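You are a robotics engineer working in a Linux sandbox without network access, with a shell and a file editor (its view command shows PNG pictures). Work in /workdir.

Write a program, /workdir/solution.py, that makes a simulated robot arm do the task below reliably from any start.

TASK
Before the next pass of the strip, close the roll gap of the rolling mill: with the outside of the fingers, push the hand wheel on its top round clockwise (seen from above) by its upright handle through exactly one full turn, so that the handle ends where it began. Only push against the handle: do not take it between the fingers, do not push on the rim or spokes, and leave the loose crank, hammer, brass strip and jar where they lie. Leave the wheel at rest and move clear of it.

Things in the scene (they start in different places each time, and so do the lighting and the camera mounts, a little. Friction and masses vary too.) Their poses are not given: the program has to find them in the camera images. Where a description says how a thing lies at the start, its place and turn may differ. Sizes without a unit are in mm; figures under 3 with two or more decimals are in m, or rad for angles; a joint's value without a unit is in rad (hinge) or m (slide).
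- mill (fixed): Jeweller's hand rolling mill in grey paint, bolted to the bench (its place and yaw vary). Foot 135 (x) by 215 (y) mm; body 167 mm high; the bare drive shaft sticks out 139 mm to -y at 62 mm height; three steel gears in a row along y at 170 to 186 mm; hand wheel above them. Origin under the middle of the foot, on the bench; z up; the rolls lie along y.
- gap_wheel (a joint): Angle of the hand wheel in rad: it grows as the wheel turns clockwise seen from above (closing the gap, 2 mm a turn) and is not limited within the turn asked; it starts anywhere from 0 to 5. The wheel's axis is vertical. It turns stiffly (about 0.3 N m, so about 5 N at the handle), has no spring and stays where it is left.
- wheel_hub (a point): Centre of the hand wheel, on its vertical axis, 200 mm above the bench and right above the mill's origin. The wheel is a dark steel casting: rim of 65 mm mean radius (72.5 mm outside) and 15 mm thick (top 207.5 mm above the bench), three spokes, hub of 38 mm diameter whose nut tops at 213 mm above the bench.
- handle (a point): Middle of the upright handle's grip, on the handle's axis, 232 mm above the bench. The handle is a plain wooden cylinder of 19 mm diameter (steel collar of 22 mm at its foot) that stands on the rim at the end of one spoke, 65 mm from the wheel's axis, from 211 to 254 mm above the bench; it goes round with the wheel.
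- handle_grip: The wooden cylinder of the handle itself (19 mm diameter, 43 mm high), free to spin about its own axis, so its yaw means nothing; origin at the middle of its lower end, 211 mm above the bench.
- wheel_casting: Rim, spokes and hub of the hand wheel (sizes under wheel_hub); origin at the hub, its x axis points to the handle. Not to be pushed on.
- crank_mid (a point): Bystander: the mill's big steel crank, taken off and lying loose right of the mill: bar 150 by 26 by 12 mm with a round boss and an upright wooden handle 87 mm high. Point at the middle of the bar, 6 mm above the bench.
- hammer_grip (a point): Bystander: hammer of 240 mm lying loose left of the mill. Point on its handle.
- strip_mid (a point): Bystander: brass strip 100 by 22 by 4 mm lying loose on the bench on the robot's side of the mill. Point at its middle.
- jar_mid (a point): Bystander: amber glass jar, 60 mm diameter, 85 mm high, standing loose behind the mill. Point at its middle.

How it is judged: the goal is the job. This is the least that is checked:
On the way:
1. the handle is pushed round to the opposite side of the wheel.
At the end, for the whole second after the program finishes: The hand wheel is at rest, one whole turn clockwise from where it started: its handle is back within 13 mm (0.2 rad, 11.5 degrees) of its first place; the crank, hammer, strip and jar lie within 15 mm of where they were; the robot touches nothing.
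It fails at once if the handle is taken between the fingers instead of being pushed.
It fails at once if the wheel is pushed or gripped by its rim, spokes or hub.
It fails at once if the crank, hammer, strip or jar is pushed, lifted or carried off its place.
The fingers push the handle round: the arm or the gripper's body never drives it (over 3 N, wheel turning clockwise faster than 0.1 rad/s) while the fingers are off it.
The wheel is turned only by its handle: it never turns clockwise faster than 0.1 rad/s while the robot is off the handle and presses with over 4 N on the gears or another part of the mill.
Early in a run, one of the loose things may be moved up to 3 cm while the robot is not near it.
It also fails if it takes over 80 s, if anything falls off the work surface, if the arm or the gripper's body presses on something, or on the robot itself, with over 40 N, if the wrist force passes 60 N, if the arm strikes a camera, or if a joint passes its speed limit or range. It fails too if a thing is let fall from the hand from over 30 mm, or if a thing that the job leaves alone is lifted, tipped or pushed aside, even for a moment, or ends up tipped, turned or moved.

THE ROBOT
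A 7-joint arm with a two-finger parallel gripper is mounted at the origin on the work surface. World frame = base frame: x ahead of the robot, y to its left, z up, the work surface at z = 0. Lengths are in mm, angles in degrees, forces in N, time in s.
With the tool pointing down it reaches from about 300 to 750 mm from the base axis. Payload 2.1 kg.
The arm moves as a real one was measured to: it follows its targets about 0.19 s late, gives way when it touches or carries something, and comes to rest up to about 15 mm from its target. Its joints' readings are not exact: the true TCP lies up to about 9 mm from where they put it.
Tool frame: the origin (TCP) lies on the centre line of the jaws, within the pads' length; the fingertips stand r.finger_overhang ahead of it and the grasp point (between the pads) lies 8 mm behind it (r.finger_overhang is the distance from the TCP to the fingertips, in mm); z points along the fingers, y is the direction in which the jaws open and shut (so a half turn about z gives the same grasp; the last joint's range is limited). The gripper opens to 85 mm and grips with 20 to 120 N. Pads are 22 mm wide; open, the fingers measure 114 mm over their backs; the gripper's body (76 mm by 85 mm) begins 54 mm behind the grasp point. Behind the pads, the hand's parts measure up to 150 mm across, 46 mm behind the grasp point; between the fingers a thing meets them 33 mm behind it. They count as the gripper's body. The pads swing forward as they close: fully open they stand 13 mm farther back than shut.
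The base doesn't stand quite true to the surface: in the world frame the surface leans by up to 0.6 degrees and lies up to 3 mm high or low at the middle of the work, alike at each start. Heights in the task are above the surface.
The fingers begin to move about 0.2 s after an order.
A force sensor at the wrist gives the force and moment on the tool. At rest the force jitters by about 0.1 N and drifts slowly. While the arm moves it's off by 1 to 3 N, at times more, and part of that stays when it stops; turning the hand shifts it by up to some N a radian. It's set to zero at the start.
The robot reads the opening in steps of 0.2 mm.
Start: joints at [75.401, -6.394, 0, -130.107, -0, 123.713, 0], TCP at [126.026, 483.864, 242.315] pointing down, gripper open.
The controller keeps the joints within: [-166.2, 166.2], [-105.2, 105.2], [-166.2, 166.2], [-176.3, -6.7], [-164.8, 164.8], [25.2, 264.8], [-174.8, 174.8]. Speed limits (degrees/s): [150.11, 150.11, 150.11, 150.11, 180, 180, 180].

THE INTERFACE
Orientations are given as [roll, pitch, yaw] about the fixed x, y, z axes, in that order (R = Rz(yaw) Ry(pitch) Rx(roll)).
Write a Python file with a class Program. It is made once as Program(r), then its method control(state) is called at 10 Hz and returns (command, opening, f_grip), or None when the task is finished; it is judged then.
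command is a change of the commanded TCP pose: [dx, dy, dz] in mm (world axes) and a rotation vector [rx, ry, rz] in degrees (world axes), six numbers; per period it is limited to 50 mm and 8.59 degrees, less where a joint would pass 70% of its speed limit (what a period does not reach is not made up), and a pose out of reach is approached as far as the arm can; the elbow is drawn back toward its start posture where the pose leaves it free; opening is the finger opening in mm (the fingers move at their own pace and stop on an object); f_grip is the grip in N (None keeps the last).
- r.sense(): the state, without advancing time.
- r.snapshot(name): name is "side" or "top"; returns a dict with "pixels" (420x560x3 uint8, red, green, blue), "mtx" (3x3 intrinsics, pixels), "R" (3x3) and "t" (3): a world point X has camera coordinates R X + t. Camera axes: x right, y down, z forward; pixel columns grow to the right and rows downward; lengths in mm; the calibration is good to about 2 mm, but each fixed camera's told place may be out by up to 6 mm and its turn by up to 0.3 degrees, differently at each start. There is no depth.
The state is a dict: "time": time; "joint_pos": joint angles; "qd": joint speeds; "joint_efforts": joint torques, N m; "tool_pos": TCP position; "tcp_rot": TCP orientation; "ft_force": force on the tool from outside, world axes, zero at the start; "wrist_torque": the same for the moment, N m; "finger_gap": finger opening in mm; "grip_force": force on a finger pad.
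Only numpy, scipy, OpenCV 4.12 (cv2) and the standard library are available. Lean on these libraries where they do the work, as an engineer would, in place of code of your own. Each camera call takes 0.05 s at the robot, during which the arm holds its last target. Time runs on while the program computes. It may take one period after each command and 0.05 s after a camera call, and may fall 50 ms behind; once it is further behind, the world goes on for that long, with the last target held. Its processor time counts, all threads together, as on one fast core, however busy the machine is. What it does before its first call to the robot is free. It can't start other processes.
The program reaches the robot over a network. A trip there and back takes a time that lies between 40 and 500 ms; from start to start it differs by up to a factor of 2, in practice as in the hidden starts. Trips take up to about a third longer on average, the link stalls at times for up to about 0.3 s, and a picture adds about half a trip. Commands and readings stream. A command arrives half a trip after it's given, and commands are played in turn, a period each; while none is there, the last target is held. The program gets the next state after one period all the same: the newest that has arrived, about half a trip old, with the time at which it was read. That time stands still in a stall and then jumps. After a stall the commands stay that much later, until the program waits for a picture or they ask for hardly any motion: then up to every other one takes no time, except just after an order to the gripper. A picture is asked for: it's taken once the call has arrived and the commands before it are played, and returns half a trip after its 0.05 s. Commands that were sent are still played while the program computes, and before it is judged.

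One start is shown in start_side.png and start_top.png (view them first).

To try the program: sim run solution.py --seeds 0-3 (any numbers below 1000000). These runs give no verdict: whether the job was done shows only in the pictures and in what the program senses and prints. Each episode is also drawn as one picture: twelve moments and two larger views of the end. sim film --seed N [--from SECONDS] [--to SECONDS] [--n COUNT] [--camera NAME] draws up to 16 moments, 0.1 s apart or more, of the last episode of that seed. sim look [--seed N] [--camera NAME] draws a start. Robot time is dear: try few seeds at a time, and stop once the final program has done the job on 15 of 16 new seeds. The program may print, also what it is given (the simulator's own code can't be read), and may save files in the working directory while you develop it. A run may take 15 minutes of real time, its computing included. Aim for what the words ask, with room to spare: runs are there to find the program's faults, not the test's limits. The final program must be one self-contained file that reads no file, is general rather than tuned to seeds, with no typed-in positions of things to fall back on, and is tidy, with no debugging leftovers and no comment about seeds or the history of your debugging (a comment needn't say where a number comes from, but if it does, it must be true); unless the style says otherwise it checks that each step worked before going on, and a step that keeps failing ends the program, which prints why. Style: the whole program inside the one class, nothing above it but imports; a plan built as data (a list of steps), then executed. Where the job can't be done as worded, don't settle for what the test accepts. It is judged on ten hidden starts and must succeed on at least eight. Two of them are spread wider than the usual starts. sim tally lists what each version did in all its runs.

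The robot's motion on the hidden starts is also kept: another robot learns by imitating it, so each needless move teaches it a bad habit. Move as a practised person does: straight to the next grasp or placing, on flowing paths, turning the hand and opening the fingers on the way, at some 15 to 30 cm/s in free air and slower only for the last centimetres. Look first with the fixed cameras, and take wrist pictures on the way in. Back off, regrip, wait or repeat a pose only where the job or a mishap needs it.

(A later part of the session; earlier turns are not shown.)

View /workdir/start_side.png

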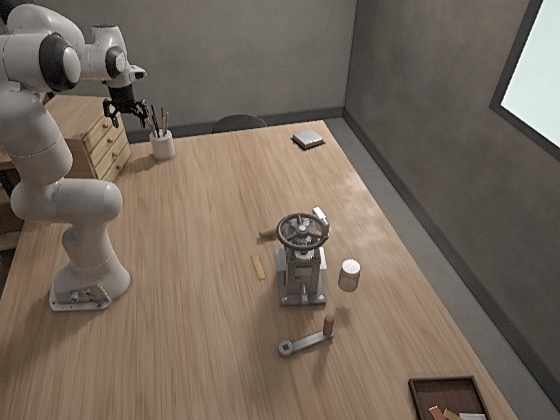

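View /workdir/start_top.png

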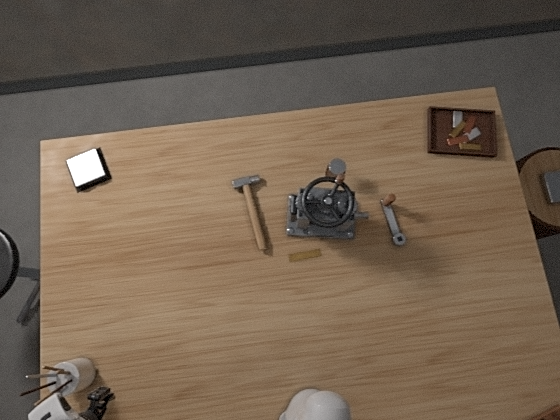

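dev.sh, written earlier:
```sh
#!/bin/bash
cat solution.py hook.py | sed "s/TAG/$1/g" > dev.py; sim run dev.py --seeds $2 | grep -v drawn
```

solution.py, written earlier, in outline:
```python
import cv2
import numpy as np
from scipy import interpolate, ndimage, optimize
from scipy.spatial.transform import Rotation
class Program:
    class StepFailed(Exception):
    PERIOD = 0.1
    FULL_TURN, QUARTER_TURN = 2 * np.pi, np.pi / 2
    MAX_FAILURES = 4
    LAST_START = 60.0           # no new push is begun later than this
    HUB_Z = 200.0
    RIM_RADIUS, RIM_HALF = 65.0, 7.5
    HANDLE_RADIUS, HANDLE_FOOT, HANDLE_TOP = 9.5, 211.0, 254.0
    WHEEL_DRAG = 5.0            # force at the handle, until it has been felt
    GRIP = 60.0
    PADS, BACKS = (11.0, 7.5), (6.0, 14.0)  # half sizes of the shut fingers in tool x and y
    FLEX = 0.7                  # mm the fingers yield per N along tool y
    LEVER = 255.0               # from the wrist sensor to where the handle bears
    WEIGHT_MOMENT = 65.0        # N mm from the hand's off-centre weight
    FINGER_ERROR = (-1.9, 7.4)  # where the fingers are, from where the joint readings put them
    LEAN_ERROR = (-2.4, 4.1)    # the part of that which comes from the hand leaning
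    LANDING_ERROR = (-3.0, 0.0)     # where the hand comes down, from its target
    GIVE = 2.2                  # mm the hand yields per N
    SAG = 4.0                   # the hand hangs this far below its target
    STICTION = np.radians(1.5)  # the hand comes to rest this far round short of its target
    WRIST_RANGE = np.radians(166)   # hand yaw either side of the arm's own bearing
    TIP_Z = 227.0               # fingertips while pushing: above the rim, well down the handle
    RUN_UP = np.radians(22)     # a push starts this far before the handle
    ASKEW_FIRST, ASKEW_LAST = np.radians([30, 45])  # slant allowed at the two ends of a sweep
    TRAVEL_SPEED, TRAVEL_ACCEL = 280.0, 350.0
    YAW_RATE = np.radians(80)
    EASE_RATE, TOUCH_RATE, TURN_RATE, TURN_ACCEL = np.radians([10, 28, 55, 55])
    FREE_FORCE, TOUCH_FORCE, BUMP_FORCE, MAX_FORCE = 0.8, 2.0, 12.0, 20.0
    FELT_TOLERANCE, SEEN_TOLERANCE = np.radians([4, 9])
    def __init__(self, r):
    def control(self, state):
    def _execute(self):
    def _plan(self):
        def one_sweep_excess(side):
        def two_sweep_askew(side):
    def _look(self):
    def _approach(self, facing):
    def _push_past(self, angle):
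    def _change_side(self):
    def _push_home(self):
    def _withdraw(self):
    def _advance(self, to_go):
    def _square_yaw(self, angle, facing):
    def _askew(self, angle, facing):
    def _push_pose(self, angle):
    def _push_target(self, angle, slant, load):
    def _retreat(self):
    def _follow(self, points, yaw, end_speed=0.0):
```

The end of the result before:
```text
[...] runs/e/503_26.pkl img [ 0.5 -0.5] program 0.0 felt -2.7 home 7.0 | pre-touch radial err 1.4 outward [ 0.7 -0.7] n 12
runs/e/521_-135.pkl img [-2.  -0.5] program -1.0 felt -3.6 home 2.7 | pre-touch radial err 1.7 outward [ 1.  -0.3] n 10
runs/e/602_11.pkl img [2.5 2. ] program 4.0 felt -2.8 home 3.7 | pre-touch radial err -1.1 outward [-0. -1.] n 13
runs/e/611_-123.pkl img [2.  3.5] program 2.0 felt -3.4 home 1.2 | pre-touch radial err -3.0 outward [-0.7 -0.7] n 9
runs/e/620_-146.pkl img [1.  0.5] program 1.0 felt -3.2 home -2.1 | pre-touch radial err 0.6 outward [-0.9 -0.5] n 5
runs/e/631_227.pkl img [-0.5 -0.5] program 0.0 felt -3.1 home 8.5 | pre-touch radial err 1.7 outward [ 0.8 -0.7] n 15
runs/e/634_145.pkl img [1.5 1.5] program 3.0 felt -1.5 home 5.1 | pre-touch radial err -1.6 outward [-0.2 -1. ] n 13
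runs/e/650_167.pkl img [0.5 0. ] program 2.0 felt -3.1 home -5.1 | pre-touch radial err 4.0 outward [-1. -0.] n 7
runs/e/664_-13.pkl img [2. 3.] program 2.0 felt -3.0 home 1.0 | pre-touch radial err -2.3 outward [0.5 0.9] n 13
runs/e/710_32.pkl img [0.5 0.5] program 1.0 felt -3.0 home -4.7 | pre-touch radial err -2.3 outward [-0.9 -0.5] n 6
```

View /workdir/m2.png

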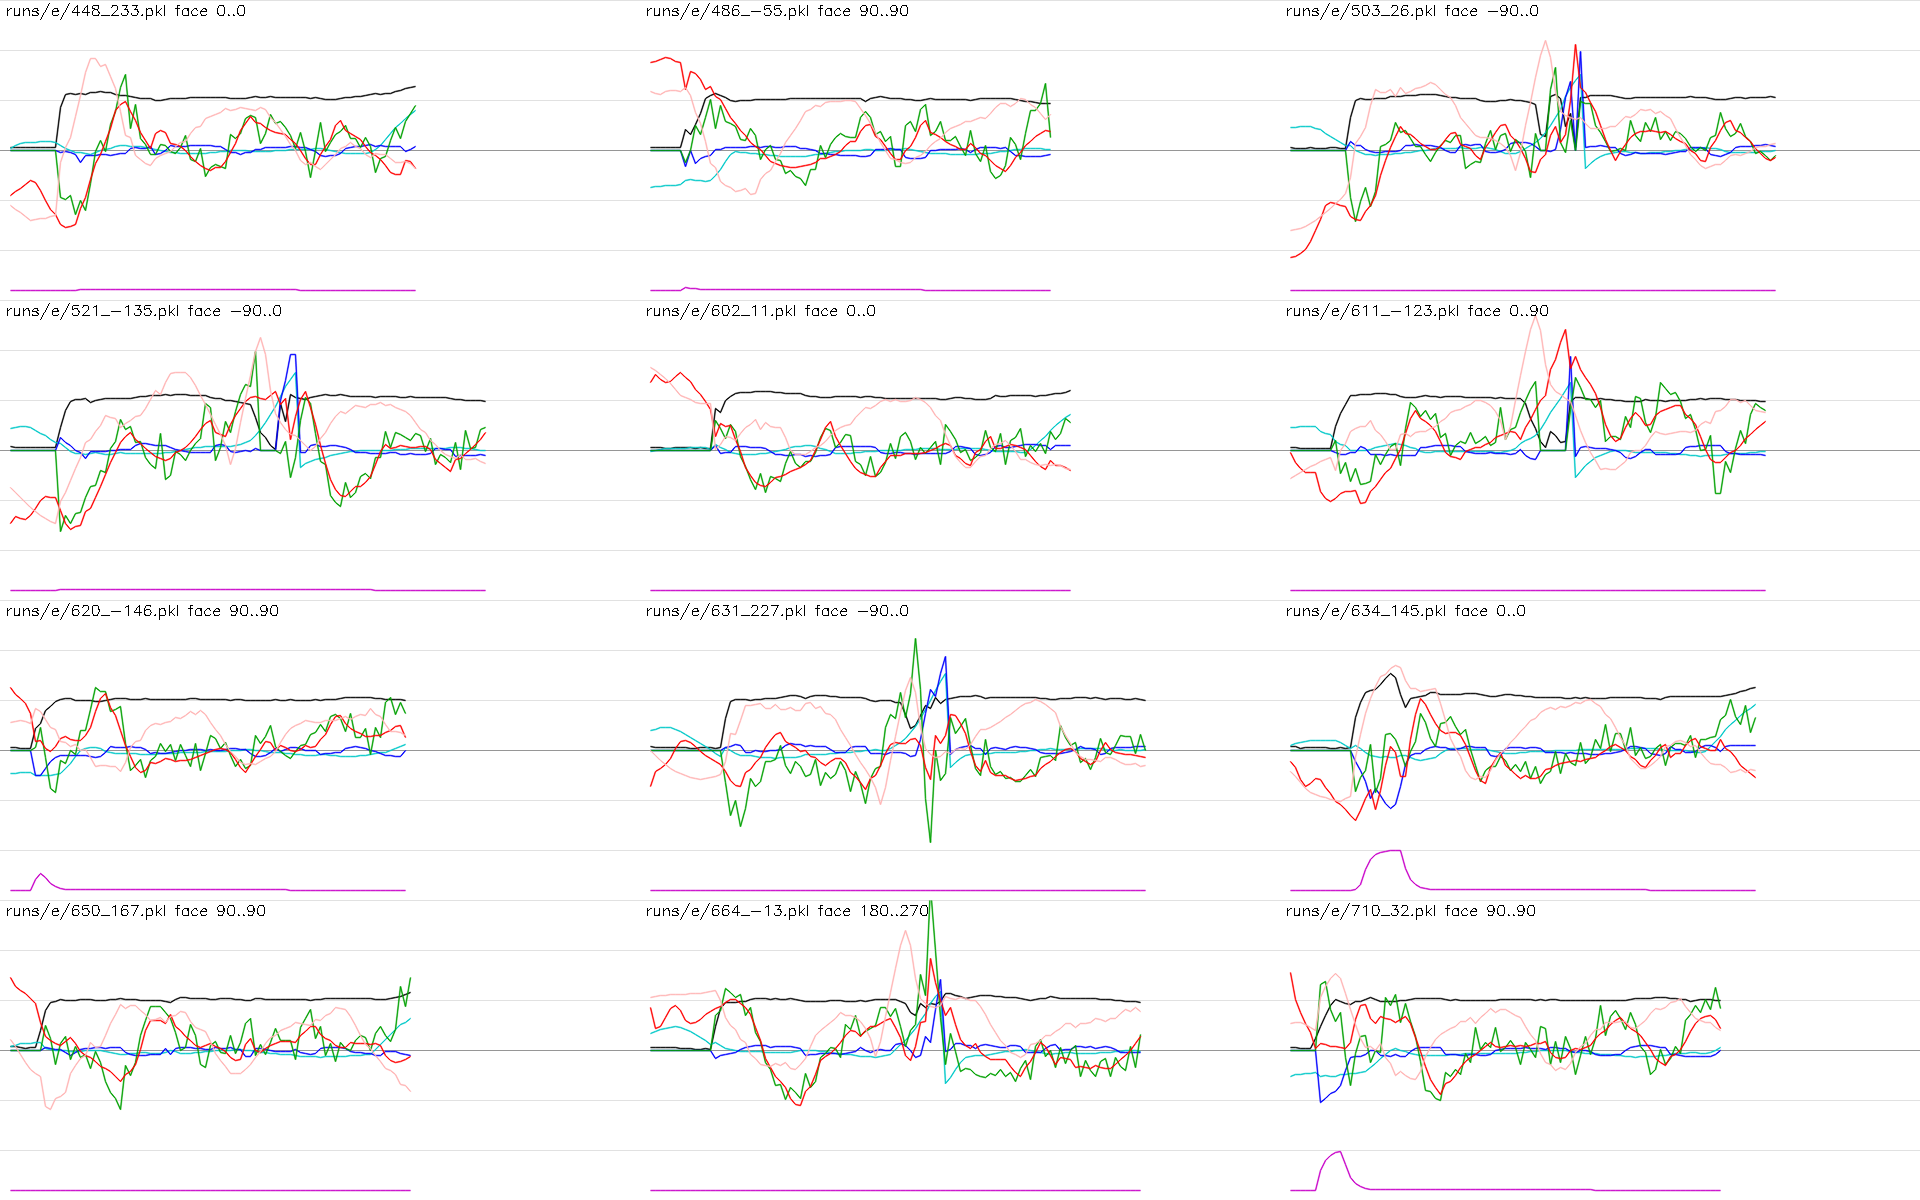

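```bash
cd /workdir; cat > t16.py <<'E'
import pickle,glob,numpy as np,sys
from solution import Program as P
np.set_printoptions(precision=1,suppress=True,linewidth=200)
E=[];A=[];Y=[];Z=[]
for f in sorted(glob.glob('runs/[de]/*.pkl')):
    log,pics,hs=pickle.load(open(f,'rb')); L=[l for l in log if l['ph']=='push']; c=L[-1]['hub']; ax=P._arm_axes(c)
    E.append(np.r_[ax@(c-hs['top']),ax@(c-hs['side']),ax@(c-(hs['top']+hs['side'])/2),np.hypot(*c)])
    i0=[i for i,l in enumerate(L) if abs(l['home']-2*np.pi)>1e-9][0]; k=log.index(L[0]) if 0 else [i for i,l in enumerate(log) if l['ph']=='push'][0]+i0-1
    pre=log[k]; tg=(log[k-4]['target']+log[k-5]['target'])[:2]/2; h=pre['st']['tool_pos'][:2]; b=pre['first_bearing']-(log[k-4]['angle']+log[k-5]['angle'])/2; o=P._unit(b); ph=b+np.radians(9)-np.arctan2(c[1],c[0])
    Y.append((h-tg)@o); A.append([1,*(ax@o),np.sin(2*ph),np.cos(2*ph)]); Z.append(2.3+2.6*np.sin(2*ph)+np.cos(4*ph-.56))
E=np.array(E);print(E.mean(0),E.std(0),abs(E-E.mean(0)).max(0)); print(np.polyfit(E[:,6]-560,E[:,4],1)*[100,1],np.polyfit(E[:,6]-560,E[:,5],1)*[100,1])
A=np.array(A);Y=np.array(Y);Z=np.array(Z)
for nm,y in(('raw',Y),('with ripple',Y+Z)):
  for cols in([0],[0,1],[0,1,2],[0,1,2,3,4]):
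    w=np.linalg.lstsq(A[:,cols],y,rcond=None)[0];print(nm,w,np.std(y-A[:,cols]@w).round(2))
E
python3 t16.py; sim film --seed 13 --from 2.8 --to 16 --n 16 --camera side
```

```text
[  2.4  -7.9   3.3  -8.4   2.8  -8.2 592.9] [ 4.3  3.4  3.   5.3  2.8  3.3 74.4] [  8.2   8.7   6.6  10.7   5.6   6.7 146.2]
[-1.2  3.2] [-0.8 -7.9]
raw [-0.] 3.3
raw [-0.3 -1.5] 3.11
raw [-0.4 -1.6 -0.5] 3.1
raw [-0.4 -2.8 -0.5 -3.5  1.7] 1.56
with ripple [2.5] 3.04
with ripple [ 2. -3.] 2.13
with ripple [ 1.9 -3.  -0.1] 2.13
with ripple [ 1.8 -3.1 -0.4 -0.9  1.8] 1.56
picture: /workdir/pics/part_2_13.png
```

View /workdir/pics/part_2_13.png

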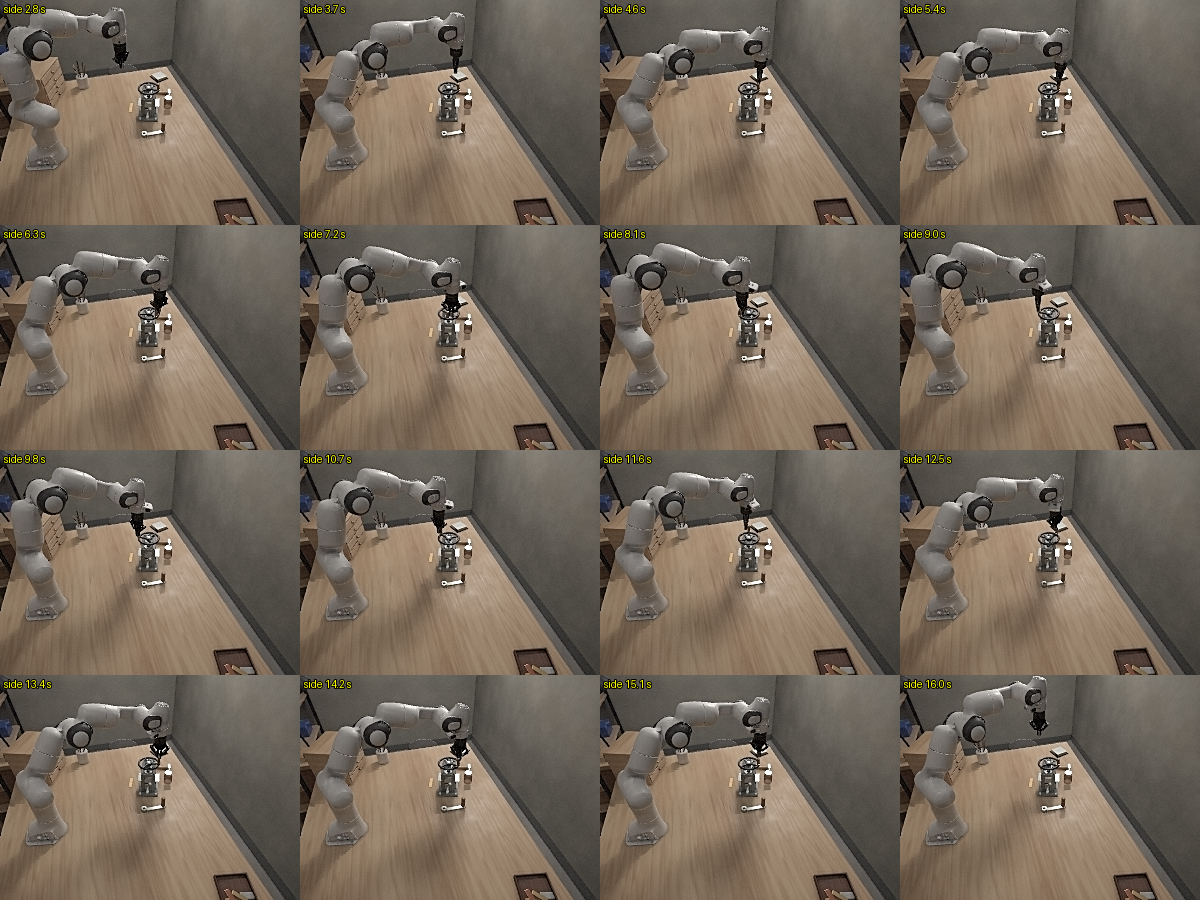

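```bash
cd /workdir && cat solution.py && cat dev.sh hook.py
```

```text
import cv2
import numpy as np
from scipy import interpolate, ndimage, optimize
from scipy.spatial.transform import Rotation


class Program:
    """Pushes the mill's hand wheel one turn clockwise with the outside of the shut fingers.

    The fixed cameras find the wheel and its handle. The hand circles the hub and turns with the
    wheel, so that one flat side of the shut fingers keeps facing the handle: the arm is soft, and
    the handle would roll off their corners. The wrist moment tells where the handle bears on the
    fingers, which re-centres the circle and measures the turn. The cameras confirm the result.

    Units are mm, N, s and rad. A "bearing" runs anticlockwise from +x; an "angle" runs clockwise
    round the hub from where the handle was first seen.
    """

    class StepFailed(Exception):
        """A step did not have the effect it should have."""

    PERIOD = 0.1
    FULL_TURN, QUARTER_TURN = 2 * np.pi, np.pi / 2
    MAX_FAILURES = 4
    LAST_START = 60.0           # no new push is begun later than this

    # The wheel
    HUB_Z = 200.0
    RIM_RADIUS, RIM_HALF = 65.0, 7.5
    HANDLE_RADIUS, HANDLE_FOOT, HANDLE_TOP = 9.5, 211.0, 254.0
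    WHEEL_DRAG = 5.0            # force at the handle, until it has been felt

    # The hand
    GRIP = 60.0
    PADS, BACKS = (11.0, 7.5), (6.0, 14.0)  # half sizes of the shut fingers in tool x and y
    FLEX = 0.7                  # mm the fingers yield per N along tool y
    LEVER = 255.0               # from the wrist sensor to where the handle bears
    WEIGHT_MOMENT = 65.0        # N mm from the hand's off-centre weight

    # The arm, as measured. Pairs are (away from the base, to the left).
    FINGER_ERROR = (-1.9, 7.4)  # where the fingers are, from where the joint readings put them
    LEAN_ERROR = (-2.4, 4.1)    # the part of that which comes from the hand leaning
    LANDING_ERROR = (-3.0, 0.0)     # where the hand comes down, from its target
    GIVE = 2.2                  # mm the hand yields per N
    SAG = 4.0                   # the hand hangs this far below its target
    STICTION = np.radians(1.5)  # the hand comes to rest this far round short of its target
    WRIST_RANGE = np.radians(166)   # hand yaw either side of the arm's own bearing

    # The motion
    TIP_Z = 227.0               # fingertips while pushing: above the rim, well down the handle
    RUN_UP = np.radians(22)     # a push starts this far before the handle
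    ASKEW_FIRST, ASKEW_LAST = np.radians([30, 45])  # slant allowed at the two ends of a sweep
    TRAVEL_SPEED, TRAVEL_ACCEL = 280.0, 350.0
    YAW_RATE = np.radians(80)
    EASE_RATE, TOUCH_RATE, TURN_RATE, TURN_ACCEL = np.radians([10, 28, 55, 55])
    FREE_FORCE, TOUCH_FORCE, BUMP_FORCE, MAX_FORCE = 0.8, 2.0, 12.0, 20.0
    FELT_TOLERANCE, SEEN_TOLERANCE = np.radians([4, 9])

    def __init__(self, r):
        self.r = r
        self.state = r.sense()
        self.target = np.array(self.state["tool_pos"], float)
        self.yaw = self.start_yaw = np.radians(self.state["tcp_rot"][2])
        self.outline = self._finger_outline()

        # What is known of the wheel
        self.hubs_seen = {}         # hub (x, y) as each camera places it
        self.first_bearing = None   # of the handle in the first pictures
        self.hub = None             # hub (x, y) as the arm must aim for it
        self.bias = np.zeros(2)     # of the moment about the tool's axis, by hand yaw
        self.spread = np.diag([3.5, 3.5, 10, 10]) ** 2  # covariance of hub and bias
        self.turned = 0.0           # angle at which the handle was last seen or felt
        self.drag = self.WHEEL_DRAG

        # The push under way
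        self.angle = 0.0            # angle to which the hand's target takes the handle
        self.landing_angle = 0.0
        self.rate = 0.0
        self.facing = 0.0           # direction in the tool frame of the side that pushes
        self.first_touch = None     # (handle position, angle seen) when the fingers met it
        self.off_centre = 0.0       # how far outward the fingers are from centred on the handle
        self.cornered = 0.0         # 0: the handle is on the flat, 1: it is round a corner
        self.felt_at = None

        self.routine = self._execute()

    def control(self, state):
        self.state = state
        pose = next(self.routine, None)
        if pose is None:
            return None
        target, yaw = pose
        command = np.r_[target - self.target, 0.0, 0.0, np.degrees(yaw - self.yaw)]
        self.target, self.yaw = target, yaw
        return command, 0.0, self.GRIP

    # ---------------------------------------------------------------- the plan

    def _execute(self):
        """Looks, plans what is left of the turn and runs that plan, until the turn is seen whole."""
        failures = 0
        while failures < self.MAX_FAILURES:
            name = "look"
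            try:
                self._look()
                report = f"the wheel has turned {np.degrees(self.turned):.0f} degrees clockwise"
                if abs(self.turned - self.FULL_TURN) <= self.SEEN_TOLERANCE:
                    print(f"done: {report}")
                    return
                if self.turned > self.FULL_TURN or self.state["time"] > self.LAST_START:
                    print(f"giving up at {self.state['time']:.0f} s: {report}")
                    return
                for name, action, *arguments in self._plan():
                    yield from action(*arguments)
            except self.StepFailed as failure:
                print(f"{name} failed: {failure}")
                failures += 1
                if name not in ("look", "withdraw"):
                    yield from self._retreat()
        print("giving up: too many failed steps")

    def _plan(self):
        """The steps, as (name, action, arguments...), that finish the turn from where it stands.

        The last joint has less than a whole turn of travel. One sweep does if some side of the
        fingers is then not too far askew at its ends; otherwise the side is changed half way.
        """
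        sides = self.QUARTER_TURN * np.arange(-8, 9)
        half_way = (self.turned + self.FULL_TURN) / 2 - np.radians(25)

        def one_sweep_excess(side):
            return max(abs(self._askew(self.turned, side)) - self.ASKEW_FIRST,
                       abs(self._askew(self.FULL_TURN, side)) - self.ASKEW_LAST)

        def two_sweep_askew(side):
            return (abs(self._askew(self.turned, side))
                    + abs(self._askew(self.FULL_TURN, side + self.QUARTER_TURN)))

        facing, pushes = min(sides, key=one_sweep_excess), [("push home", self._push_home)]
        if one_sweep_excess(facing) > 0:
            facing = min(sides, key=two_sweep_askew)
            pushes = [("push half way", self._push_past, half_way),
                      ("change side", self._change_side), *pushes]
        return [("approach", self._approach, facing), *pushes, ("withdraw", self._withdraw)]

    # ---------------------------------------------------------------- the steps

    def _look(self):
        """Finds the wheel in both fixed cameras; once it is known, reads how far it has turned."""
        views = self._pictures()
        if self.first_bearing is not None:
            seen = self.first_bearing - self._find_handle(views)
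            self.turned += self._wrap(seen - self.turned)
            return
        self.hubs_seen = {name: self._find_hub(view) for name, view in views.items()}
        top, side = self.hubs_seen["top"], self.hubs_seen["side"]
        if np.linalg.norm(top - side) > 35:
            raise self.StepFailed("the cameras disagree on where the wheel is")
        self.hub = (top + side) / 2 - self.FINGER_ERROR @ self._arm_axes(top)
        self.first_bearing = self._find_handle(views)

    def _approach(self, facing):
        """Swings over the wheel and down behind the handle, shutting and turning the hand."""
        self.facing, self.first_touch, self.off_centre, self.cornered = facing, None, 0.0, 0.0
        self.angle = self.landing_angle = self.turned - self.RUN_UP
        self.rate = self.TOUCH_RATE
        entry, yaw = self._push_pose(self.angle)
        behind, _ = self._push_pose(self.angle - np.radians(14))
        over = behind + [0, 0, 105]
        rise = self.target + 0.1 * (over - self.target)
        rise[2] = max(over[2] - 30, self.target[2])
        for pose in self._follow([self.target, rise, over, over, over, behind, entry], yaw,
                                 end_speed=self.rate * self.RIM_RADIUS):
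            if np.linalg.norm(self.state["ft_force"]) > self.BUMP_FORCE:
                raise self.StepFailed("the hand met something on the way")
            self._read_wrist()
            yield pose
        if self.state["finger_gap"] > 3:
            raise self.StepFailed("the fingers did not shut")

    def _push_past(self, angle):
        """Pushes the handle on past this angle without slowing down."""
        while self.angle < angle:
            yield self._advance(np.inf)

    def _change_side(self):
        """Eases the push and turns the wrist back, rolling the next side on to the handle."""
        ramp = 0.7
        periods = np.ceil((self.QUARTER_TURN / self.YAW_RATE + ramp) / self.PERIOD)
        times = (np.arange(periods) + 0.5) * self.PERIOD
        pace = np.clip(np.minimum(times, times[::-1]) / ramp, 0, 1)
        for share, askew in zip(pace, self.QUARTER_TURN * np.cumsum(pace) / pace.sum()):
            self._feel()
            self.angle += (1 - share) * self.rate * self.PERIOD
            slant = np.radians(np.interp(np.degrees(askew), [0, 20, 70, 90], [0, 20, -20, 0]))
            load = np.interp(np.degrees(askew), [8, 28, 62, 82], [1, -0.3, -0.3, 1])
            yield (self._push_target(self.angle, slant, load),
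                   self._square_yaw(self.angle, self.facing) + askew)
        self.facing += self.QUARTER_TURN

    def _push_home(self):
        """Pushes the handle on until it is felt to be back where it began."""
        overtime = 0.0
        while True:
            to_go = self._home_angle() + self.STICTION - self.angle
            if to_go < np.radians(0.5):
                if self.first_touch and self.turned > self.FULL_TURN - self.FELT_TOLERANCE:
                    return
                overtime += self.PERIOD
                if overtime > 3:
                    raise self.StepFailed("the wheel stopped short")
                to_go = np.radians(0.7) if overtime > 0.6 else 0.0  # let the arm catch up first
            yield self._advance(to_go)

    def _withdraw(self):
        yield from self._retreat()
        if self.state["tool_pos"][2] < self.HANDLE_TOP + 40:
            raise self.StepFailed("the hand did not get clear of the wheel")

    # ---------------------------------------------------------------- motion

    def _advance(self, to_go):
        """The next pose round the circle, braking so as to stop within this angle.

        While the handle is round a corner of the fingers, the push slows and slackens so that the
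        hand can slide back under it.
        """
        cornered = 0.0
        contact = self._feel()
        if contact:
            on_fingers, along = contact
            edge = self._unit(self.facing + self.QUARTER_TURN)
            cornered = np.interp(along @ self._unit(self.facing), np.cos(np.radians([30, 10])), [1, 0])
            self.off_centre += 0.4 * (on_fingers @ edge - self.off_centre)
        self.cornered += 0.5 * (cornered - self.cornered)

        limit = self.TURN_RATE if self.first_touch else self.TOUCH_RATE
        limit += self.cornered * (self.EASE_RATE - limit)
        braking = np.sqrt(1.4 * self.TURN_ACCEL * to_go)
        self.rate = min(self.rate + self.TURN_ACCEL * self.PERIOD, limit, braking)
        self.angle += min(self.rate * self.PERIOD, to_go)
        return self._push_pose(self.angle)

    def _square_yaw(self, angle, facing):
        """The yaw that puts this side of the fingers square to the handle's way at this angle."""
        return self.first_bearing - angle - self.QUARTER_TURN + facing

    def _askew(self, angle, facing):
        """How far anticlockwise of square the last joint's range keeps the hand at this angle."""
        hand = self.hub + self.RIM_RADIUS * self._unit(self.first_bearing - angle + np.radians(18))
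        wrist = self._square_yaw(angle, facing) - self._bearing(hand)
        return np.clip(wrist, -self.WRIST_RANGE, self.WRIST_RANGE) - wrist

    def _push_pose(self, angle):
        askew = self._askew(angle, self.facing)
        return (self._push_target(angle, askew, load=1 - 0.6 * self.cornered),
                self._square_yaw(angle, self.facing) + askew)

    def _push_target(self, angle, slant, load):
        """The target that centres a side, so slanted, on the handle with this share of the push."""
        bearing = self.first_bearing - angle
        give = load * self.GIVE * self.drag / np.cos(min(abs(slant), self.ASKEW_LAST))
        standoff = self.PADS[0] + self.HANDLE_RADIUS - give
        # Lag and joint friction draw the hand off its path in a repeatable way: in where it lands
        # and, once it is under way, in a ripple round the circle.
        landing = np.interp(np.degrees(angle - self.landing_angle), [30, 70], [1, 0])
        phase = bearing + np.radians(9) - self._bearing(self.hub)
        ripple = (2.3 - 3.0 * landing + 2.6 * np.sin(2 * phase)
                  + np.cos(4 * phase - np.radians(32)))
        xy = (self.hub + (self.RIM_RADIUS + ripple - 0.35 * self.off_centre) * self._unit(bearing)
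              - standoff * self._unit(bearing - self.QUARTER_TURN + slant)
              - landing * (self.LANDING_ERROR @ self._arm_axes(self.hub)))
        return np.r_[xy, self.TIP_Z + self.r.finger_overhang + self.SAG]

    def _retreat(self):
        """Backs off whatever it pushes, rises and moves aside, out of the cameras' way."""
        push, _, _, to_world = self._read_wrist()
        back = self.target.copy()
        if np.linalg.norm(push) > self.TOUCH_FORCE:
            back[:2] = self.state["tool_pos"][:2] - 16 * to_world @ push / np.linalg.norm(push)
        over = np.r_[back[:2], self.HANDLE_TOP + 85]
        aside = np.r_[self.hub + [-70, 210], over[2]]
        relaxed = self.WRIST_RANGE - np.radians(20)
        yaw = self._bearing(aside) + np.clip(self.yaw - self._bearing(aside), -relaxed, relaxed)
        yield from self._follow([self.target, back, back, over, over, aside], yaw)

    def _follow(self, points, yaw, end_speed=0.0):
        """Yields poses along the Bezier curve of these points, turning the hand on the way."""
        curve = interpolate.BPoly(np.array(points)[:, None], [0, 1])(np.linspace(0, 1, 400))
        length = np.r_[0, np.cumsum(np.linalg.norm(np.diff(curve, axis=0), axis=1) + 1e-6)]
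        speed = np.minimum.reduce([
            np.full_like(length, self.TRAVEL_SPEED),
            np.sqrt(2 * self.TRAVEL_ACCEL * length),
            np.sqrt(end_speed ** 2 + 1.2 * self.TRAVEL_ACCEL * (length[-1] - length))])
        time = np.r_[0, np.cumsum(2 * np.diff(length) / (speed[1:] + speed[:-1]))]
        first_yaw = self.yaw
        duration = max(time[-1], 1.5 * abs(yaw - first_yaw) / self.YAW_RATE)
        for share in np.linspace(0, 1, int(np.ceil(duration / self.PERIOD)) + 1)[1:]:
            point = np.array([np.interp(share * time[-1], time, axis) for axis in curve.T])
            yield point, first_yaw + share ** 2 * (3 - 2 * share) * (yaw - first_yaw)

    # ---------------------------------------------------------------- touch

    def _finger_outline(self):
        """Points round the cross-section of the shut fingers, in tool x and y."""
        edge = np.linspace(-1, 1, 31)
        square = np.vstack([np.c_[edge, np.full_like(edge, side)] for side in (-1, 1)])
        square = np.vstack([square, square[:, ::-1]])
        return np.vstack([square * block for block in (self.PADS, self.BACKS)])

    def _read_wrist(self):
        """The push in tool x and y and its twist about tool z, both from the wrist moment, which
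        is far steadier than the wrist force. In free air the twist's bias is learnt."""
        rotation = Rotation.from_euler("xyz", self.state["tcp_rot"], degrees=True).as_matrix()
        moment = 1000 * rotation.T @ self.state["wrist_torque"]
        swing = np.radians(self.state["tcp_rot"][2]) - self.start_yaw
        by_yaw = np.array([1 - np.cos(swing), np.sin(swing)])
        push = (np.array([-moment[1], moment[0]]) - self.WEIGHT_MOMENT * by_yaw[::-1]) / self.LEVER
        twist = moment[2] - self.bias @ by_yaw
        if np.linalg.norm(push) < self.FREE_FORCE:
            self._kalman_update(twist, np.r_[0, 0, by_yaw], noise=7.0)
        return push, twist, by_yaw, rotation[:2, :2]

    def _kalman_update(self, residual, sensitivity, noise):
        gain = self.spread @ sensitivity / (sensitivity @ self.spread @ sensitivity + noise ** 2)
        self.hub, self.bias = self.hub + gain[:2] * residual, self.bias + gain[2:] * residual
        self.spread = self.spread - np.outer(gain, sensitivity @ self.spread)

    def _feel(self):
        """Follows the handle by touch, refining the hub, the wheel's drag and the angle turned.

        Returns the handle's place and the direction of the push in tool x and y, or None if there
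        is no fresh reading of it.
        """
        if self.state["time"] == self.felt_at:
            return None
        self.felt_at = self.state["time"]
        hand = self.state["tool_pos"][:2]
        push, twist, by_yaw, to_world = self._read_wrist()
        force = np.linalg.norm(push)
        if max(force, abs(self.state["ft_force"][2])) > self.MAX_FORCE:
            raise self.StepFailed("the push takes too much force")
        if force < self.TOUCH_FORCE:
            if self._wrap(self._angle_of(hand) - self.turned) > np.radians(8):
                raise self.StepFailed("the fingers have passed the handle")
            return None

        # The handle spins freely, so its axis lies on the line of the push, one radius clear of
        # the fingers' outline.
        along = push / force
        across = np.array([-along[1], along[0]])
        lean = self.LEAN_ERROR @ self._arm_axes(hand) @ to_world
        flex = np.array([0, -self.FLEX * push[1]])
        offset = np.clip(twist / force - (lean + flex) @ across, -15, 15)
        chord = self.HANDLE_RADIUS ** 2 - (self.outline @ across - offset) ** 2
        reach = np.max((self.outline @ along)[chord > 0] + np.sqrt(chord[chord > 0]))
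        on_fingers = reach * along + offset * across
        handle = hand + to_world @ (on_fingers + flex)

        # It is always one rim radius from the hub. Light and corner contacts are trusted less.
        distance = np.linalg.norm(handle - self.hub)
        outward = (handle - self.hub) / distance
        self.spread[:2, :2] += np.eye(2) * 0.1 ** 2
        self._kalman_update(distance - self.RIM_RADIUS,
                            np.r_[outward, outward @ to_world @ across * by_yaw / force],
                            noise=8 / force + 4 * min(abs(along)))

        self.first_touch = self.first_touch or (handle, self.turned)
        advance = self._wrap(self._angle_of(handle) - self._home_angle() - self.turned)
        self.turned += advance
        if advance > np.radians(2):
            onward = np.array([outward[1], -outward[0]])
            self.drag += 0.1 * (onward @ to_world @ push - self.drag)
        return on_fingers, along

    def _angle_of(self, xy):
        return self.first_bearing - self._bearing(xy - self.hub)

    def _home_angle(self):
        """The angle at which the handle will have made its whole turn, going by the first touch."""
        if not self.first_touch:
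            return self.FULL_TURN
        handle, seen = self.first_touch
        return self.FULL_TURN + self._wrap(self._angle_of(handle) - seen)

    # ---------------------------------------------------------------- vision

    def _pictures(self):
        views = {name: dict(self.r.snapshot(name)) for name in ("top", "side")}
        for view in views.values():
            view["rgb"] = view["pixels"].astype(np.float32) + 8
            view["grey"] = view["rgb"].mean(axis=2)
            view["eye"] = -view["R"].T @ view["t"]
        return views

    @staticmethod
    def _sample(view, image, points):
        """The image's values where a 2-D array of world points appears in the view."""
        pixels = (points @ view["R"].T + view["t"]) @ view["mtx"].T
        where = (pixels[..., :2] / pixels[..., 2:]).astype(np.float32)
        return cv2.remap(image, where, None, cv2.INTER_LINEAR, borderMode=cv2.BORDER_REPLICATE)

    @staticmethod
    def _ring(centre, radius, bearing, z):
        return np.stack(np.broadcast_arrays(centre[0] + radius * np.cos(bearing),
                                            centre[1] + radius * np.sin(bearing), z), axis=-1)

    def _find_hub(self, view):
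        """Searches the wheel's plane, within the arm's reach, for the two edges of a dark ring."""
        step = 2.5
        x, y = np.meshgrid(np.arange(200, 900, step), np.arange(-500, 500, step), indexing="ij")
        plane = np.stack([x, y, np.full_like(x, self.HUB_Z)], axis=-1)
        flat = cv2.GaussianBlur(self._sample(view, np.log(view["grey"]), plane), (0, 0), 1)
        gx, gy = cv2.Sobel(flat, -1, 1, 0, scale=1 / 8), cv2.Sobel(flat, -1, 0, 1, scale=1 / 8)
        strength = np.hypot(gx, gy) + 0.04
        u, v = np.meshgrid(*[np.arange(-32, 33) * step] * 2)
        radius = np.hypot(u, v) + 1e-6
        outer, inner = (np.exp(-0.5 * ((radius - self.RIM_RADIUS - edge) / 2) ** 2)
                        for edge in (self.RIM_HALF, -self.RIM_HALF))
        weight = (0.65 * outer / outer.sum() - 0.35 * inner / inner.sum()) / radius
        score = (cv2.filter2D(gx / strength, -1, weight * u)
                 + cv2.filter2D(gy / strength, -1, weight * v))
        if score.max() < 0.3:
            raise self.StepFailed("no hand wheel in sight")
        hub = plane.reshape(-1, 3)[score.argmax(), :2]
        return self._fit_rim(view, self._fit_rim(view, hub))

    def _fit_rim(self, view, hub):
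        """Refines the hub by a robust circle fit to the rim's outer edge."""
        bearing = np.radians(np.arange(0, 360, 3))
        outward = self._ring((0, 0), 1, bearing, 0.0)
        normal = np.cross(np.cross([0, 0, 1], outward), np.r_[hub, self.HUB_Z] - view["eye"])
        slant = np.linalg.norm(normal, axis=1) / abs(np.sum(normal * outward, axis=1))
        shifts = np.arange(-8, 8.1, 0.5)
        radius = self.RIM_RADIUS + self.RIM_HALF * slant[:, None] + shifts
        rays = self._sample(view, view["grey"], self._ring(hub, radius, bearing[:, None], self.HUB_Z))
        rise = ndimage.gaussian_filter1d(rays, 2, axis=1, order=1, mode="nearest")
        edge, contrast = shifts[rise.argmax(axis=1)], rise.max(axis=1)
        weight = np.clip(contrast / np.percentile(contrast, 70), 0, 1) ** 2
        fit = optimize.least_squares(lambda p: weight * (outward[:, :2] @ p[:2] + p[2] - edge),
                                     np.zeros(3), loss="cauchy")
        return hub + fit.x[:2]

    def _find_handle(self, views):
        """The handle's bearing: wood on the rim from above, a brown upright bar from the side."""
        bearing = np.radians(np.arange(360))[:, None]

        top = views["top"]
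        patch = self._ring((0, 0), 3, np.radians(np.arange(0, 360, 45)), 0.0)
        on_rim = self._ring(self.hubs_seen["top"], self.RIM_RADIUS, bearing,
                            self.HUB_Z + self.RIM_HALF) + patch
        red, tint = (self._sample(top, image, on_rim).mean(axis=1) / np.percentile(image, 75)
                     for image in (top["rgb"][..., 0], top["rgb"][..., 0] - top["rgb"][..., 2]))
        wood = red * np.clip(2 * tint, 0, 1)
        spot = wood - np.maximum(np.roll(wood, 18), np.roll(wood, -18))

        side, hub = views["side"], self.hubs_seen["side"]
        sideways = np.cross(np.r_[hub, self.HUB_Z] - side["eye"], [0, 0, 1])
        sideways /= np.linalg.norm(sideways)
        axis = self._ring(hub, self.RIM_RADIUS, bearing,
                          np.arange(self.HANDLE_FOOT + 4, self.HANDLE_TOP - 6, 3))
        warmth = np.log(side["rgb"][..., 0] / side["rgb"][..., 2])
        left, *middle, right = (self._sample(side, warmth, axis + shift * sideways)
                                for shift in (-16, -4, 0, 4, 16))
        bar = np.clip(np.mean(middle, axis=0) - np.maximum(left, right), -0.2, 0.5).mean(axis=1)

        score = ndimage.gaussian_filter1d(spot + bar, 3, mode="wrap")
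        best = score.argmax()
        if score[best] - np.roll(score, -best)[25:-25].max() < 0.12:
            raise self.StepFailed("the handle cannot be made out")
        return bearing[best, 0]

    # ---------------------------------------------------------------- geometry

    @staticmethod
    def _bearing(point):
        return np.arctan2(point[1], point[0])

    @staticmethod
    def _arm_axes(xy):
        """Rows: the directions away from the base and to the left, at this point."""
        x, y = xy / np.linalg.norm(xy)
        return np.array([[x, y], [-y, x]])

    @staticmethod
    def _unit(bearing):
        return np.array([np.cos(bearing), np.sin(bearing)])

    @staticmethod
    def _wrap(angle):
        return (angle + np.pi) % (2 * np.pi) - np.pi
#!/bin/bash
cat solution.py hook.py | sed "s/TAG/$1/g" > dev.py; sim run dev.py --seeds $2 | grep -v drawn


import pickle, os, time as _t
_Base = Program
class Program(_Base):
    def __init__(s, r):
        s._log=[]; s._pics=[]; s._ph=''; super().__init__(r)
    def _pictures(s):
        v=super()._pictures(); s._pics.append({k:{q:x[q] for q in('pixels','mtx','R','t')} for k,x in v.items()}); return v
    def _retreat(s):
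        s._ph='out'; print('push end felt %.1f t %.1f hub shift %s bias %s drag %.1f'%(np.degrees(s.turned),s.state['time'],(s.hub-(s.hubs_seen['top']+s.hubs_seen['side'])/2).round(1),s.bias.round(),s.drag))
        yield from super()._retreat()
    def _feel(s):
        s._ph='push'; return super()._feel()
    def _plan(s):
        p=super()._plan(); s._ph='in'; f=p[0][2]; f2=f+np.pi/2*(len(p)>3)
        print('hub',s.hub.round(),'steps',len(p),'bearing %.0f facing %.0f askew %.0f..%.0f'%tuple(np.degrees([s.first_bearing,f,s._askew(s.turned,f),s._askew(2*np.pi,f2)]))); return p
    def control(s, st):
        o=super().control(st)
        s._log.append(dict(st=st,ph=s._ph,**{k:np.copy(getattr(s,k,np.nan)) for k in('target','yaw','hub','turned','angle','off_centre','bias','cornered','facing','first_bearing')},home=s._home_angle()))
        if o is None and s.hub is not None:
            os.makedirs('runs/TAG',exist_ok=True); h=s.hubs_seen['top']
            pickle.dump((s._log,s._pics,s.hubs_seen),open('runs/TAG/%d_%d.pkl'%(h[0],h[1]),'wb'))
        return o
```

```bash
cd /workdir && cp solution.py v4.py && python3 - <<'E'
s=open('solution.py').read()
def rep(a,b):
    global s
    assert s.count(a)==1,a
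    s=s.replace(a,b)
rep("FINGER_ERROR = (-1.9, 7.4)","FINGER_ERROR = (-2.8, 8.2)")
rep("2.3 - 3.0 * landing","2.3 - 2.0 * landing")
rep("RUN_UP = np.radians(22)","RUN_UP = np.radians(25)")
rep("[30, 70], [1, 0]","[33, 73], [1, 0]")
rep("STICTION = np.radians(1.5)","STICTION = np.radians(0.7)")
rep("""            cornered = np.interp(along @ self._unit(self.facing), np.cos(np.radians([30, 10])), [1, 0])
""","""            squareness = along @ self._unit(self.facing)
            cornered = np.interp(squareness, np.cos(np.radians([30, 10])), [1, 0])
""")
rep("""        rays = self._sample(view, view["grey"], self._ring(hub, radius, bearing[:, None], self.HUB_Z))
        rise = ndimage.gaussian_filter1d(rays, 2, axis=1, order=1, mode="nearest")
""","""        rays = self._ring(hub, radius, bearing[:, None], self.HUB_Z)
        rise = ndimage.gaussian_filter1d(self._sample(view, view["grey"], rays), 2, axis=1,
                                         order=1, mode="nearest")
""")
rep('''"""Looks, plans what is left of the turn and runs that plan, until the turn is seen whole."""''','''"""Looks, plans what is left of the turn and runs the plan, until the turn is seen whole."""''')
open('solution.py','w').write(s)
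E
awk 'length>100{print FILENAME": "FNR}' solution.py
# recovery test: a copy with a wrong hub so that the first push slips
cat solution.py hook.py | sed "s/TAG/rec/g" > dev.py
cat >> dev.py <<'E'
_B2 = Program
class Program(_B2):
    def _look(s):
        first = s.first_bearing is None
        super()._look()
        if first:
            s.hub = s.hub + 16*s._unit(s.first_bearing)
        print('look: t %.1f turned %.0f'%(s.state['time'], np.degrees(s.turned)))
E
sim run dev.py --seeds 9-10
```

```text
seed 9: ran (18.22 s)
  peaks (forces smoothed over 0.04 s; joint_speed as a share of its limit): {'wrist_N': 8.62, 'joint_speed': 0.39}
  printed:
    look: t 0.0 turned 0
    hub [690.  22.] steps 3 bearing 184 facing 90 askew -18..10
    push end felt 356.9 t 13.7 hub shift [ 2.6 -6.1] bias [-8. 11.] drag 5.0
    look: t 16.0 turned 362
    done: the wheel has turned 362 degrees clockwise
seed 10: ran (19.1 s)
  peaks (forces smoothed over 0.04 s; joint_speed as a share of its limit): {'wrist_N': 9.94, 'joint_speed': 0.4}
  printed:
    look: t 0.0 turned 0
    hub [ 597. -128.] steps 5 bearing 184 facing 0 askew 0..0
    push end felt 357.1 t 14.8 hub shift [  1.9 -12.6] bias [5. 9.] drag 5.0
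    look: t 17.1 turned 362
    done: the wheel has turned 362 degrees clockwise
seed 9 drawn, picture: /workdir/pics/film_67_9.png
seed 10 drawn, picture: /workdir/pics/film_67_10.png
2 run
```

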